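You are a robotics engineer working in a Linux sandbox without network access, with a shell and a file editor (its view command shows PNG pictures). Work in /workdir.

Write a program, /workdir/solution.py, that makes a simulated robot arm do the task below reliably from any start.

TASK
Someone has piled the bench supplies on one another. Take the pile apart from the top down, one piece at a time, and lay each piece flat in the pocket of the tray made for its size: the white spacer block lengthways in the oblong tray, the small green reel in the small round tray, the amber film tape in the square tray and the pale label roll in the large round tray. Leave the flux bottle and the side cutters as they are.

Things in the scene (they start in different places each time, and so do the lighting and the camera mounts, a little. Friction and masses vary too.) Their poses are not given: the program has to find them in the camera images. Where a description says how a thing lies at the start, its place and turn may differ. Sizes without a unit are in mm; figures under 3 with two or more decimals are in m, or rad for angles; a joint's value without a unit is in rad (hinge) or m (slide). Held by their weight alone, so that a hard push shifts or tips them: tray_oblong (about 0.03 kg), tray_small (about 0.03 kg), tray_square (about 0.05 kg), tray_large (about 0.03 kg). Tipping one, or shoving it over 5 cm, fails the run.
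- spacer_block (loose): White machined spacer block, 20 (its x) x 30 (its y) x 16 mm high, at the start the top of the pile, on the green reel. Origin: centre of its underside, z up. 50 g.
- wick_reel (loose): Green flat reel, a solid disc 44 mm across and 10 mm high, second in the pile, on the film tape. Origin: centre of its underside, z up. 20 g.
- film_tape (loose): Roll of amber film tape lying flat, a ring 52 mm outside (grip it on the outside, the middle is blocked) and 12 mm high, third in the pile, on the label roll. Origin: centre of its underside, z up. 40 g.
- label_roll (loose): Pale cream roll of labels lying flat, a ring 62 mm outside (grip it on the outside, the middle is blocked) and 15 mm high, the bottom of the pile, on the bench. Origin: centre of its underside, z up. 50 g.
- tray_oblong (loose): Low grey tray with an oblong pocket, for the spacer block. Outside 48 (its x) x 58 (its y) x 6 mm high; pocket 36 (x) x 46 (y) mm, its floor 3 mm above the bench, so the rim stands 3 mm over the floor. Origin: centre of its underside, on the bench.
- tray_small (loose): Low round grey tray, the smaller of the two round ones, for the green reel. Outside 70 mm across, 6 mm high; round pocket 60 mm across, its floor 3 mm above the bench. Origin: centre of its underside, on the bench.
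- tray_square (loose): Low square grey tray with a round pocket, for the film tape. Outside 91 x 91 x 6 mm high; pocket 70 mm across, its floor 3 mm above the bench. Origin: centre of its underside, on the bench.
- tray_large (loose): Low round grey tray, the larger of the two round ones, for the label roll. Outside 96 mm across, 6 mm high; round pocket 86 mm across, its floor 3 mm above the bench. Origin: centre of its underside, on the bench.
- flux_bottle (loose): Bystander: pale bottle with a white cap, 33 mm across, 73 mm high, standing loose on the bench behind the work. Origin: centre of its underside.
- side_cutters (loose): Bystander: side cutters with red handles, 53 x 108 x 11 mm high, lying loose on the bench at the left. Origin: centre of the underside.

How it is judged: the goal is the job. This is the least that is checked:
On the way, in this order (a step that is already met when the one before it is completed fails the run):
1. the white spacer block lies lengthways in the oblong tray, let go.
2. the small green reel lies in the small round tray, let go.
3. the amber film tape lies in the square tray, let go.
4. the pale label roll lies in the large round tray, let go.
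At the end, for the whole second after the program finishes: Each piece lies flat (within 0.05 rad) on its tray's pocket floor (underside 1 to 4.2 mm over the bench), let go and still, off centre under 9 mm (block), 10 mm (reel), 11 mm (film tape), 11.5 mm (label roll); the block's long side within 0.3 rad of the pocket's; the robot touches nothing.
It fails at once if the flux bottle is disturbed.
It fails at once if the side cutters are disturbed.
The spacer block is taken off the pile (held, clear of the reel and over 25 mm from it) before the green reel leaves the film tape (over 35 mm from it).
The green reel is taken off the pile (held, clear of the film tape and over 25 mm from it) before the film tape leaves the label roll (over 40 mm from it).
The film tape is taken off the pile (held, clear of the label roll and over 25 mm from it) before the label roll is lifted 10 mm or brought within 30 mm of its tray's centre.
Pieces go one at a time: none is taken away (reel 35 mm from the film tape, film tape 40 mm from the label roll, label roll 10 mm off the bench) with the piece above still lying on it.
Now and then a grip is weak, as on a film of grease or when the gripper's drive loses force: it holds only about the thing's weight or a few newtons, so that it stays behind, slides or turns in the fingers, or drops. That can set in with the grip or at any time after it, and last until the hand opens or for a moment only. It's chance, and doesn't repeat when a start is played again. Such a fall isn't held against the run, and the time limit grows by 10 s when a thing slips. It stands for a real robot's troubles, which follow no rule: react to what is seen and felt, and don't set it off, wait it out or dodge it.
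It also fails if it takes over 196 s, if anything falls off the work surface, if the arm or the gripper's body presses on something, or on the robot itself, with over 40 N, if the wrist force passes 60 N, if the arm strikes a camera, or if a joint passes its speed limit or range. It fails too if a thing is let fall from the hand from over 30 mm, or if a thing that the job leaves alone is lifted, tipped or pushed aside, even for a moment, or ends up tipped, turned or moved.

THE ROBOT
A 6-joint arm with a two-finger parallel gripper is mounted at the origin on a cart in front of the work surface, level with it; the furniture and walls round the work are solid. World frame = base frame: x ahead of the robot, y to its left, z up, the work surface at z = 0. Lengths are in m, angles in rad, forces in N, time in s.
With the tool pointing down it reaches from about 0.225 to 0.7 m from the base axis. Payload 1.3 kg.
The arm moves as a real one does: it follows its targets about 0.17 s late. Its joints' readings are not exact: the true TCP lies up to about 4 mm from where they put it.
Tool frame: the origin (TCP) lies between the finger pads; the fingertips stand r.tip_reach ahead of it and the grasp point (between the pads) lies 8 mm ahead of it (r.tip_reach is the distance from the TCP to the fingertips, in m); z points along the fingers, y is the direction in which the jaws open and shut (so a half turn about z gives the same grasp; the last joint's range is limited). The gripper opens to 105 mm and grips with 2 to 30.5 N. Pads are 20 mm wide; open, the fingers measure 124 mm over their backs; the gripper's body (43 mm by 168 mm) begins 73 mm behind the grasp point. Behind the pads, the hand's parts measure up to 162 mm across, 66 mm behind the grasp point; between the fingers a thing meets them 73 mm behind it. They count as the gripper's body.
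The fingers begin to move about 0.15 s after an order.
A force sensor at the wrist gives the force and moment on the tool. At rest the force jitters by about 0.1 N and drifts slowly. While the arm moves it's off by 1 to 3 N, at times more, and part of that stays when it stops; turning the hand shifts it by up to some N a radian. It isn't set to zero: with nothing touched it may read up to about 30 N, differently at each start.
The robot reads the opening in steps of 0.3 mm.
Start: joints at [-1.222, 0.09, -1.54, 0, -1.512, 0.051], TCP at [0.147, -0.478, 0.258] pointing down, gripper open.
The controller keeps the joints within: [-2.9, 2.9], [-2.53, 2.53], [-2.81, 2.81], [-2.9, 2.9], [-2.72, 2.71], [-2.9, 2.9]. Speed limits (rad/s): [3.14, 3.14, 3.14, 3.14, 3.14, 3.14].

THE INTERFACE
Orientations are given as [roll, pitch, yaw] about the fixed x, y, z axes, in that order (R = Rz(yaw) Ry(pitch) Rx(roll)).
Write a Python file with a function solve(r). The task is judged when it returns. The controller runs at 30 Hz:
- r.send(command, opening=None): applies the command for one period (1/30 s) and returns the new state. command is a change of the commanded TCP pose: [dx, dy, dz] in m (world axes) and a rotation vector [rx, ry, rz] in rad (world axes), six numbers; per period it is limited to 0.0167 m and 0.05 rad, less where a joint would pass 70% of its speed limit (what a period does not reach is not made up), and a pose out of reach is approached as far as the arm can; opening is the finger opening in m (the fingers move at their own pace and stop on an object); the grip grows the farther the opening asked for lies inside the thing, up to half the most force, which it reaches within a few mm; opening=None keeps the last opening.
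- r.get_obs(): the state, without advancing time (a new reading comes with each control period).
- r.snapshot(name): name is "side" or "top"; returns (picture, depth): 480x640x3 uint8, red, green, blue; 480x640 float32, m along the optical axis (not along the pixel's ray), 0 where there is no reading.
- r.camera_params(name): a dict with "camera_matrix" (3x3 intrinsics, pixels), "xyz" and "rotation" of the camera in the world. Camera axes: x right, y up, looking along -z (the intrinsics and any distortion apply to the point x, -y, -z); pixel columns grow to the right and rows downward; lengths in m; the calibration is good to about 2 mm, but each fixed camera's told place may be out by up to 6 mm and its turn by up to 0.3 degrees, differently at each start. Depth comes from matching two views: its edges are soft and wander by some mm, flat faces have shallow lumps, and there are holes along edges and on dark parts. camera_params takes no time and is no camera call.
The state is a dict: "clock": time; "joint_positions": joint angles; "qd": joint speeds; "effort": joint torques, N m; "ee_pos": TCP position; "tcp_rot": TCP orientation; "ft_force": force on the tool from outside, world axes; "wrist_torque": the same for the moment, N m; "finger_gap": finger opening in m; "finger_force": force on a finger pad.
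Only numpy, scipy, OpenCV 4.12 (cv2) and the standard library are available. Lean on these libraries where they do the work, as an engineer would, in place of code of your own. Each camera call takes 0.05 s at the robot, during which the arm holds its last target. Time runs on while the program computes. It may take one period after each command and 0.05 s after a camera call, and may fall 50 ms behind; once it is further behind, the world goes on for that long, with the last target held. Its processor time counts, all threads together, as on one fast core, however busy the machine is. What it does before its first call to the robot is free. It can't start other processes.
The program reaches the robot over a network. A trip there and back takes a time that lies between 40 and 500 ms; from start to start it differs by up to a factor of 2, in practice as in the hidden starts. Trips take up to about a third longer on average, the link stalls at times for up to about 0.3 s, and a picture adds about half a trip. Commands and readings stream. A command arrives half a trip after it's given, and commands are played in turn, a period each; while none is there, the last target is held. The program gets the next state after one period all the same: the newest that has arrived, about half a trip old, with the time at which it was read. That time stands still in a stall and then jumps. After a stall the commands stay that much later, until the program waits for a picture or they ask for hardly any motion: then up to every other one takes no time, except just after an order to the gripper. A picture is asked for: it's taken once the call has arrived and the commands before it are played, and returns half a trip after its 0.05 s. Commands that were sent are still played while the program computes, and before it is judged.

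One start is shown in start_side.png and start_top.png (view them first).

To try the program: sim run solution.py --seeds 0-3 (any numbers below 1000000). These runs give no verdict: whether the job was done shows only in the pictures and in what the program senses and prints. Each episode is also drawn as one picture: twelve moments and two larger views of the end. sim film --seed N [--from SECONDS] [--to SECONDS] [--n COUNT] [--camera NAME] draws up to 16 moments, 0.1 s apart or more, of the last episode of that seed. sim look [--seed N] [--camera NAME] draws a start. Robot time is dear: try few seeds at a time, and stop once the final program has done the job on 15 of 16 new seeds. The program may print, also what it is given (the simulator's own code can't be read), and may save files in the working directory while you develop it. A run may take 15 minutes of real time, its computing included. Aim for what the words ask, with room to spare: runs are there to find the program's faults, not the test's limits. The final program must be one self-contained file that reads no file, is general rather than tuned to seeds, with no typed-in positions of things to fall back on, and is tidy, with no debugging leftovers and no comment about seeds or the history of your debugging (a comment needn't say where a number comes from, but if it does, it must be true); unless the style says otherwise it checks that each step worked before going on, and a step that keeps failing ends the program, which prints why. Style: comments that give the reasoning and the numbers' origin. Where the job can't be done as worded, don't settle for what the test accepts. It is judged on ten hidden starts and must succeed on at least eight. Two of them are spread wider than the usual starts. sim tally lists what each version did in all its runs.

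View /workdir/start_side.png

View /workdir/start_top.png

```bash
cd /workdir; ls -la; sim --help; sim run --help; sim look --help; sim film --help; nproc; python3 -V; python3 -c "import matplotlib"
```

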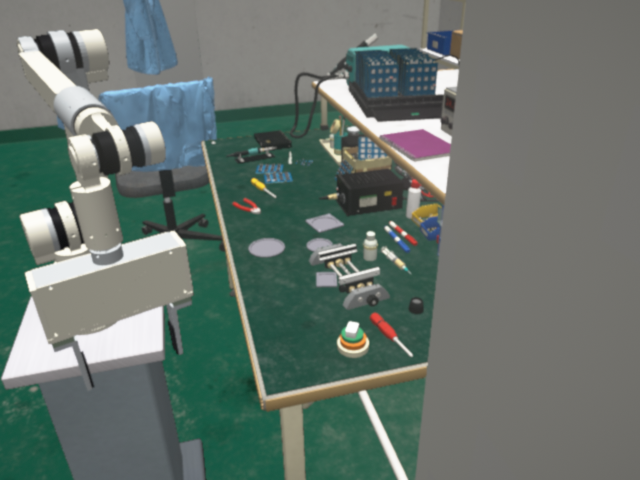

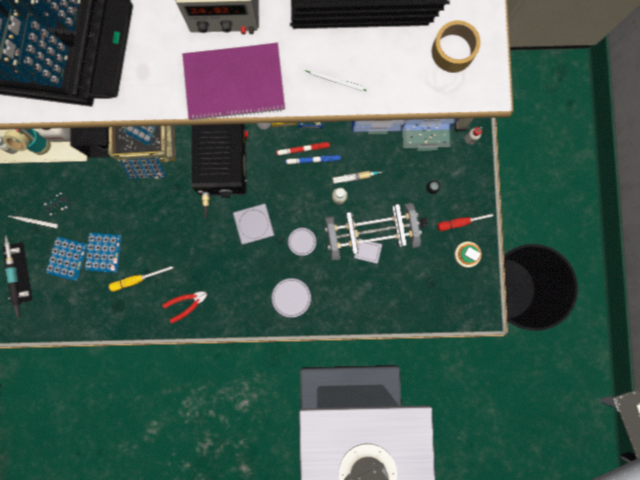

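```text
total 764
drwxr-xr-x  3 agent agent   4096 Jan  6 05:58 .
drwxr-xr-x 23 root  root    4096 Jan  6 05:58 ..
drwxr-xr-x  2 agent agent   4096 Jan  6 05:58 pics
-rw-r--r--  1 agent agent 326017 Jan  1  1970 start_side.png
-rw-r--r--  1 agent agent 438728 Jan  1  1970 start_top.png
usage: sim [-h] {run,look,film,tally} ...

positional arguments:
  {run,look,film,tally}

options:
  -h, --help            show this help message and exit
usage: sim run [-h] [--seeds SEEDS] [--film] program

positional arguments:
  program

options:
  -h, --help     show this help message and exit
  --seeds SEEDS
  --film
usage: sim look [-h] [--seed SEED] [--camera CAMERA]

options:
  -h, --help       show this help message and exit
  --seed SEED
  --camera CAMERA
usage: sim film [-h] [--seed SEED] [--from START] [--to STOP] [--n N]
                [--camera CAMERA]

options:
  -h, --help       show this help message and exit
  --seed SEED
  --from START
  --to STOP
  --n N
  --camera CAMERA
4
Python 3.13.15
Traceback (most recent call last):
  File "<string>", line 1, in <module>
    import matplotlib
ModuleNotFoundError: No module named 'matplotlib'
```

```bash
cd /workdir; mkdir -p data; cat > cap.py <<'E'
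import numpy as np, pickle, time, os
def solve(r):
    d={'obs':r.get_obs(),'tip':r.tip_reach}
    print([a for a in dir(r) if not a.startswith('_')])
    for c in ('top','side'):
        d[c]=[]
        for i in range(4):
            d[c].append(r.snapshot(c)); print(c,r.get_obs()['clock'])
        d[c+'_p']=r.camera_params(c)
    print(d['obs'],d['tip'],d['top_p'],d['side_p'])
    n='data/%d.pkl'%int(abs(d['top_p']['xyz'][0])*1e7)
    print(n)
    pickle.dump(d,open(n,'wb'))
E
sim run cap.py --seeds 0-7; ls data pics; sim look --seed 1; sim look --seed 1 --camera foo
```

```text
seed 0: ran (4.73 s)
  peaks (forces smoothed over 0.04 s; joint_speed as a share of its limit): {'wrist_N': 0.03, 'joint_speed': 0.0}
  printed:
    ['MotionError', 'camera_params', 'get_obs', 'send', 'snapshot', 'tip_reach']
    top 0.2667
    top 0.7167
    top 1.15
    top 1.575
    side 2.025
    side 2.4333
    side 2.85
    side 3.3083
    {'clock': 0.0, 'joint_positions': array([-1.22251953e+00,  9.09286167e-02, -1.54184528e+00,  1.23183608e-04,
           -1.51149961e+00,  5.04492984e-02]), 'qd': array([ 0.00141318, -0.00108272, -0.00219968, -0.00150745, -0.00343149,
           -0.00022086]), 'effort': array([ 2.87223140e-03, -1.17418828e+01,  8.24541980e+00, -3.34026380e-01,
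           -2.59040286e-03,  1.40027589e-03]), 'ee_pos': array([ 0.14652939, -0.47740897,  0.25622561]), 'tcp_rot': array([ 3.14158025e+00,  2.68364079e-03, -1.27297631e+00]), 'ft_force': array([ 2.81702274,  5.44873729, -9.12883032]), 'wrist_torque': array([ 0.18319526, -0.00840277,  0.05240541]), 'finger_force': 0.0, 'finger_gap': 0.10505600000000001} 0.019 {'camera_matrix': array([[553.04189129,   0.        , 315.99716466],
           [  0.        , 553.04189129, 249.46864606],
           [  0.        ,   0.        ,   1.        ]]), 'xyz': array([0.41226873, 0.12269607, 1.36362529]), 'rotation': array([ 0.09875723, -0.00176105, -1.56812896])} {'camera_matrix': array([[527.56872509,   0.        , 312.2092661 ],
           [  0.        , 527.56872509, 233.08344558],
           [  0.        ,   0.        ,   1.        ]]), 'xyz': array([ 0.21915534, -1.01801096,  0.6745448 ]), 'rotation': array([ 1.07902999,  0.02086887, -0.27847567])}
    data/4122687.pkl
seed 1: ran (4.48 s)
  peaks (forces smoothed over 0.04 s; joint_speed as a share of its limit): {'wrist_N': 0.03, 'joint_speed': 0.0}
  printed:
    ['MotionError', 'camera_params', 'get_obs', 'send', 'snapshot', 'tip_reach']
    top 0.2833
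    top 0.675
    top 1.075
    top 1.4667
    side 1.9
    side 2.2833
    side 2.6833
    side 3.0667
    {'clock': 0.0, 'joint_positions': array([-1.22249584e+00,  9.09503222e-02, -1.54187830e+00,  9.96085757e-05,
           -1.51149292e+00,  5.05119444e-02]), 'qd': array([-0.00061301,  0.00034561, -0.00176753, -0.00040994,  0.00220678,
            0.00233573]), 'effort': array([ 3.63888810e-03, -1.17465188e+01,  8.24716958e+00, -3.33501351e-01,
            1.31630908e-03,  3.27837514e-03]), 'ee_pos': array([ 0.14653237, -0.47740087,  0.25620012]), 'tcp_rot': array([ 3.14155416e+00,  2.73043516e-03, -1.27301388e+00]), 'ft_force': array([ 0.82091648, -5.16989956, -2.35333022]), 'wrist_torque': array([0.02097681, 0.00181094, 0.01591188]), 'finger_force': 0.0, 'finger_gap': 0.10505600000000001} 0.019 {'camera_matrix': array([[553.04189129,   0.        , 315.99716466],
           [  0.        , 553.04189129, 249.46864606],
           [  0.        ,   0.        ,   1.        ]]), 'xyz': array([0.41204496, 0.11200548, 1.35914153]), 'rotation': array([ 0.07425141, -0.00514241, -1.59006718])} {'camera_matrix': array([[527.56872509,   0.        , 312.2092661 ],
           [  0.        , 527.56872509, 233.08344558],
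           [  0.        ,   0.        ,   1.        ]]), 'xyz': array([ 0.23673765, -1.01301936,  0.69774737]), 'rotation': array([ 1.04537514,  0.0095922 , -0.26235477])}
    data/4120449.pkl
seed 2: ran (4.7 s)
  peaks (forces smoothed over 0.04 s; joint_speed as a share of its limit): {'wrist_N': 0.03, 'joint_speed': 0.0}
  printed:
    ['MotionError', 'camera_params', 'get_obs', 'send', 'snapshot', 'tip_reach']
    top 0.2917
    top 0.7333
    top 1.1667
    top 1.5667
    side 2.025
    side 2.45
    side 2.8583
    side 3.275
    {'clock': 0.0, 'joint_positions': array([-1.22246397e+00,  9.09511328e-02, -1.54186307e+00,  1.20974992e-04,
           -1.51151869e+00,  5.05309455e-02]), 'qd': array([-0.0009784 , -0.00148377,  0.00259781,  0.00076918,  0.00078704,
           -0.00237534]), 'effort': array([ 2.88493186e-03, -1.17496351e+01,  8.24528164e+00, -3.34096858e-01,
           -2.26960941e-03, -2.56051598e-03]), 'ee_pos': array([ 0.1465521 , -0.47739204,  0.25620613]), 'tcp_rot': array([ 3.14157483e+00,  2.74284300e-03, -1.27300227e+00]), 'ft_force': array([-0.21031378, -1.99023033, -7.8275845 ]), 'wrist_torque': array([ 0.04010933, -0.11802159,  0.03016094]), 'finger_force': 0.0, 'finger_gap': 0.10505600000000001} 0.019 {'camera_matrix': array([[553.04189129,   0.        , 315.99716466],
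           [  0.        , 553.04189129, 249.46864606],
           [  0.        ,   0.        ,   1.        ]]), 'xyz': array([0.39831688, 0.10448091, 1.38801051]), 'rotation': array([ 0.09550921,  0.00567404, -1.60014098])} {'camera_matrix': array([[527.56872509,   0.        , 312.2092661 ],
           [  0.        , 527.56872509, 233.08344558],
           [  0.        ,   0.        ,   1.        ]]), 'xyz': array([ 0.24181672, -1.01807201,  0.69283444]), 'rotation': array([ 1.08446398,  0.01541346, -0.26584071])}
    data/3983168.pkl
seed 3: ran (4.1 s)
  peaks (forces smoothed over 0.04 s; joint_speed as a share of its limit): {'wrist_N': 0.03, 'joint_speed': 0.0}
  printed:
    ['MotionError', 'camera_params', 'get_obs', 'send', 'snapshot', 'tip_reach']
    top 0.2417
    top 0.6
    top 0.9417
    top 1.2917
    side 1.6583
    side 2.0
    side 2.35
    side 2.7
    {'clock': 0.0, 'joint_positions': array([-1.22248694e+00,  9.09468713e-02, -1.54188673e+00,  1.18283449e-04,
           -1.51146105e+00,  5.04994649e-02]), 'qd': array([-0.00146094,  0.00129307,  0.0010552 ,  0.00135243, -0.0015672 ,
           -0.00168726]), 'effort': array([-7.40510378e-05, -1.17548709e+01,  8.24448517e+00, -3.30130527e-01,
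           -6.01308512e-04, -5.20864299e-04]), 'ee_pos': array([ 0.14654326, -0.47740335,  0.25619721]), 'tcp_rot': array([ 3.14157417e+00,  2.70450656e-03, -1.27299360e+00]), 'ft_force': array([ 2.56437317, -0.02144766,  0.21772787]), 'wrist_torque': array([-0.00869136, -0.03194805,  0.02606169]), 'finger_force': 0.0, 'finger_gap': 0.10505600000000001} 0.019 {'camera_matrix': array([[553.04189129,   0.        , 315.99716466],
           [  0.        , 553.04189129, 249.46864606],
           [  0.        ,   0.        ,   1.        ]]), 'xyz': array([0.41356719, 0.10405479, 1.38292741]), 'rotation': array([ 0.08175743,  0.00360742, -1.58328193])} {'camera_matrix': array([[527.56872509,   0.        , 312.2092661 ],
           [  0.        , 527.56872509, 233.08344558],
           [  0.        ,   0.        ,   1.        ]]), 'xyz': array([ 0.21876933, -1.02052874,  0.68953095]), 'rotation': array([ 1.06669349, -0.0263683 , -0.26010775])}
    data/4135671.pkl
seed 4: ran (5.12 s)
  peaks (forces smoothed over 0.04 s; joint_speed as a share of its limit): {'wrist_N': 0.03, 'joint_speed': 0.0}
  printed:
    ['MotionError', 'camera_params', 'get_obs', 'send', 'snapshot', 'tip_reach']
    top 0.3083
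    top 0.7667
    top 1.2417
    top 1.7167
    side 2.2
    side 2.675
    side 3.1833
    side 3.6833
    {'clock': 0.0, 'joint_positions': array([-1.22249026e+00,  9.09513193e-02, -1.54186976e+00,  1.37274317e-04,
           -1.51148798e+00,  5.04978505e-02]), 'qd': array([-3.72245766e-04,  5.22930265e-04, -9.88681641e-05, -1.59586989e-03,
           -2.34073047e-03,  4.76116469e-04]), 'effort': array([ 2.26837707e-03, -1.17523782e+01,  8.24446933e+00, -3.32694867e-01,
           -5.43133078e-03, -1.94850392e-03]), 'ee_pos': array([ 0.1465457, -0.4774002,  0.2562023]), 'tcp_rot': array([ 3.14159237e+00,  2.71986137e-03, -1.27299644e+00]), 'ft_force': array([-6.36951753, -0.52260281, -1.93250668]), 'wrist_torque': array([-0.02828959,  0.17381396,  0.05981724]), 'finger_force': 0.0, 'finger_gap': 0.10505600000000001} 0.019 {'camera_matrix': array([[553.04189129,   0.        , 315.99716466],
           [  0.        , 553.04189129, 249.46864606],
           [  0.        ,   0.        ,   1.        ]]), 'xyz': array([0.4139293 , 0.11120336, 1.35566805]), 'rotation': array([ 0.10217809, -0.00432923, -1.60313034])} {'camera_matrix': array([[527.56872509,   0.        , 312.2092661 ],
           [  0.        , 527.56872509, 233.08344558],
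           [  0.        ,   0.        ,   1.        ]]), 'xyz': array([ 0.22670295, -1.01173798,  0.698869  ]), 'rotation': array([ 1.06580871, -0.01934782, -0.26658128])}
    data/4139292.pkl
seed 5: ran (3.84 s)
  peaks (forces smoothed over 0.04 s; joint_speed as a share of its limit): {'wrist_N': 0.03, 'joint_speed': 0.0}
  printed:
    ['MotionError', 'camera_params', 'get_obs', 'send', 'snapshot', 'tip_reach']
    top 0.225
    top 0.5333
    top 0.8583
    top 1.175
    side 1.5083
    side 1.8333
    side 2.1417
    side 2.4583
    {'clock': 0.0, 'joint_positions': array([-1.22248515e+00,  9.09262059e-02, -1.54187592e+00,  8.21654625e-05,
           -1.51148348e+00,  5.04680909e-02]), 'qd': array([ 7.44167491e-04,  2.92140290e-03, -6.93933409e-04, -2.90315813e-03,
           -8.53270236e-05, -2.66930360e-04]), 'effort': array([ 2.61807562e-03, -1.17588578e+01,  8.24092826e+00, -3.31065387e-01,
           -6.38020462e-03,  1.63206020e-03]), 'ee_pos': array([ 0.14653397, -0.47740319,  0.25621387]), 'tcp_rot': array([ 3.14153871e+00,  2.69366202e-03, -1.27295830e+00]), 'ft_force': array([ 1.26116705, -6.41401407, -1.24895899]), 'wrist_torque': array([-0.44350488, -0.04966143, -0.20154183]), 'finger_force': 0.0, 'finger_gap': 0.10505600000000001} 0.019 {'camera_matrix': array([[553.04189129,   0.        , 315.99716466],
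           [  0.        , 553.04189129, 249.46864606],
           [  0.        ,   0.        ,   1.        ]]), 'xyz': array([0.38731751, 0.11076901, 1.38706736]), 'rotation': array([ 0.10832409, -0.00184501, -1.59104339])} {'camera_matrix': array([[527.56872509,   0.        , 312.2092661 ],
           [  0.        , 527.56872509, 233.08344558],
           [  0.        ,   0.        ,   1.        ]]), 'xyz': array([ 0.24869837, -1.02238577,  0.68262257]), 'rotation': array([ 1.07976799,  0.0188079 , -0.24489715])}
    data/3873175.pkl
seed 6: ran (5.42 s)
  peaks (forces smoothed over 0.04 s; joint_speed as a share of its limit): {'wrist_N': 0.03, 'joint_speed': 0.0}
  printed:
    ['MotionError', 'camera_params', 'get_obs', 'send', 'snapshot', 'tip_reach']
    top 0.3333
    top 0.825
    top 1.5167
    top 1.9917
    side 2.5083
    side 3.0083
    side 3.5
    side 3.9667
    {'clock': 0.0, 'joint_positions': array([-1.22252166e+00,  9.09223158e-02, -1.54187677e+00,  1.08122717e-04,
           -1.51152656e+00,  5.05268575e-02]), 'qd': array([-0.00163599,  0.0023553 ,  0.0009504 , -0.00182722, -0.00192706,
            0.00069471]), 'effort': array([ 1.16903227e-03, -1.17527513e+01,  8.24504773e+00, -3.29381785e-01,
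            1.11386539e-03,  1.56700129e-03]), 'ee_pos': array([ 0.14651895, -0.47739503,  0.25621453]), 'tcp_rot': array([ 3.14156240e+00,  2.73496024e-03, -1.27305511e+00]), 'ft_force': array([-2.85844495,  7.23998419,  0.80878746]), 'wrist_torque': array([ 0.22514989,  0.10461382, -0.19985604]), 'finger_force': 0.0, 'finger_gap': 0.10505600000000001} 0.019 {'camera_matrix': array([[553.04189129,   0.        , 315.99716466],
           [  0.        , 553.04189129, 249.46864606],
           [  0.        ,   0.        ,   1.        ]]), 'xyz': array([0.3952068 , 0.09284091, 1.38428199]), 'rotation': array([ 0.09284463,  0.0023463 , -1.54602572])} {'camera_matrix': array([[527.56872509,   0.        , 312.2092661 ],
           [  0.        , 527.56872509, 233.08344558],
           [  0.        ,   0.        ,   1.        ]]), 'xyz': array([ 0.22179012, -1.02383899,  0.69994272]), 'rotation': array([ 1.07101283, -0.00595652, -0.26150503])}
    data/3952068.pkl
seed 7: ran (5.07 s)
  peaks (forces smoothed over 0.04 s; joint_speed as a share of its limit): {'wrist_N': 0.03, 'joint_speed': 0.0}
  printed:
    ['MotionError', 'camera_params', 'get_obs', 'send', 'snapshot', 'tip_reach']
    top 0.325
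    top 0.7917
    top 1.25
    top 1.7417
    side 2.2
    side 2.6833
    side 3.1583
    side 3.625
    {'clock': 0.0, 'joint_positions': array([-1.22251298e+00,  9.09521271e-02, -1.54188182e+00,  7.30701472e-05,
           -1.51148779e+00,  5.04757606e-02]), 'qd': array([-1.22041435e-03, -6.02212697e-05,  8.89358720e-04, -2.41151318e-05,
            1.44119822e-03, -1.91454187e-03]), 'effort': array([ 2.17657743e-03, -1.17487653e+01,  8.24218220e+00, -3.26010193e-01,
           -4.97854701e-03, -4.93046494e-03]), 'ee_pos': array([ 0.14651773, -0.4774062 ,  0.2561985 ]), 'tcp_rot': array([ 3.14152780e+00,  2.72928877e-03, -1.27299326e+00]), 'ft_force': array([ 1.51943381, -5.08679586,  0.56736219]), 'wrist_torque': array([-0.11299449, -0.04403623, -0.05407405]), 'finger_force': 0.0, 'finger_gap': 0.10505600000000001} 0.019 {'camera_matrix': array([[553.04189129,   0.        , 315.99716466],
           [  0.        , 553.04189129, 249.46864606],
           [  0.        ,   0.        ,   1.        ]]), 'xyz': array([0.41276771, 0.12223354, 1.35473951]), 'rotation': array([ 0.07957481, -0.02802382, -1.58537302])} {'camera_matrix': array([[527.56872509,   0.        , 312.2092661 ],
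           [  0.        , 527.56872509, 233.08344558],
           [  0.        ,   0.        ,   1.        ]]), 'xyz': array([ 0.22054194, -1.03729592,  0.66809574]), 'rotation': array([ 1.09461053, -0.01865822, -0.25031627])}
    data/4127677.pkl
8 run
data:
3873175.pkl
3952068.pkl
3983168.pkl
4120449.pkl
4122687.pkl
4127677.pkl
4135671.pkl
4139292.pkl

pics:
picture: /workdir/pics/look_1.png
refused: cameras: side, top
```

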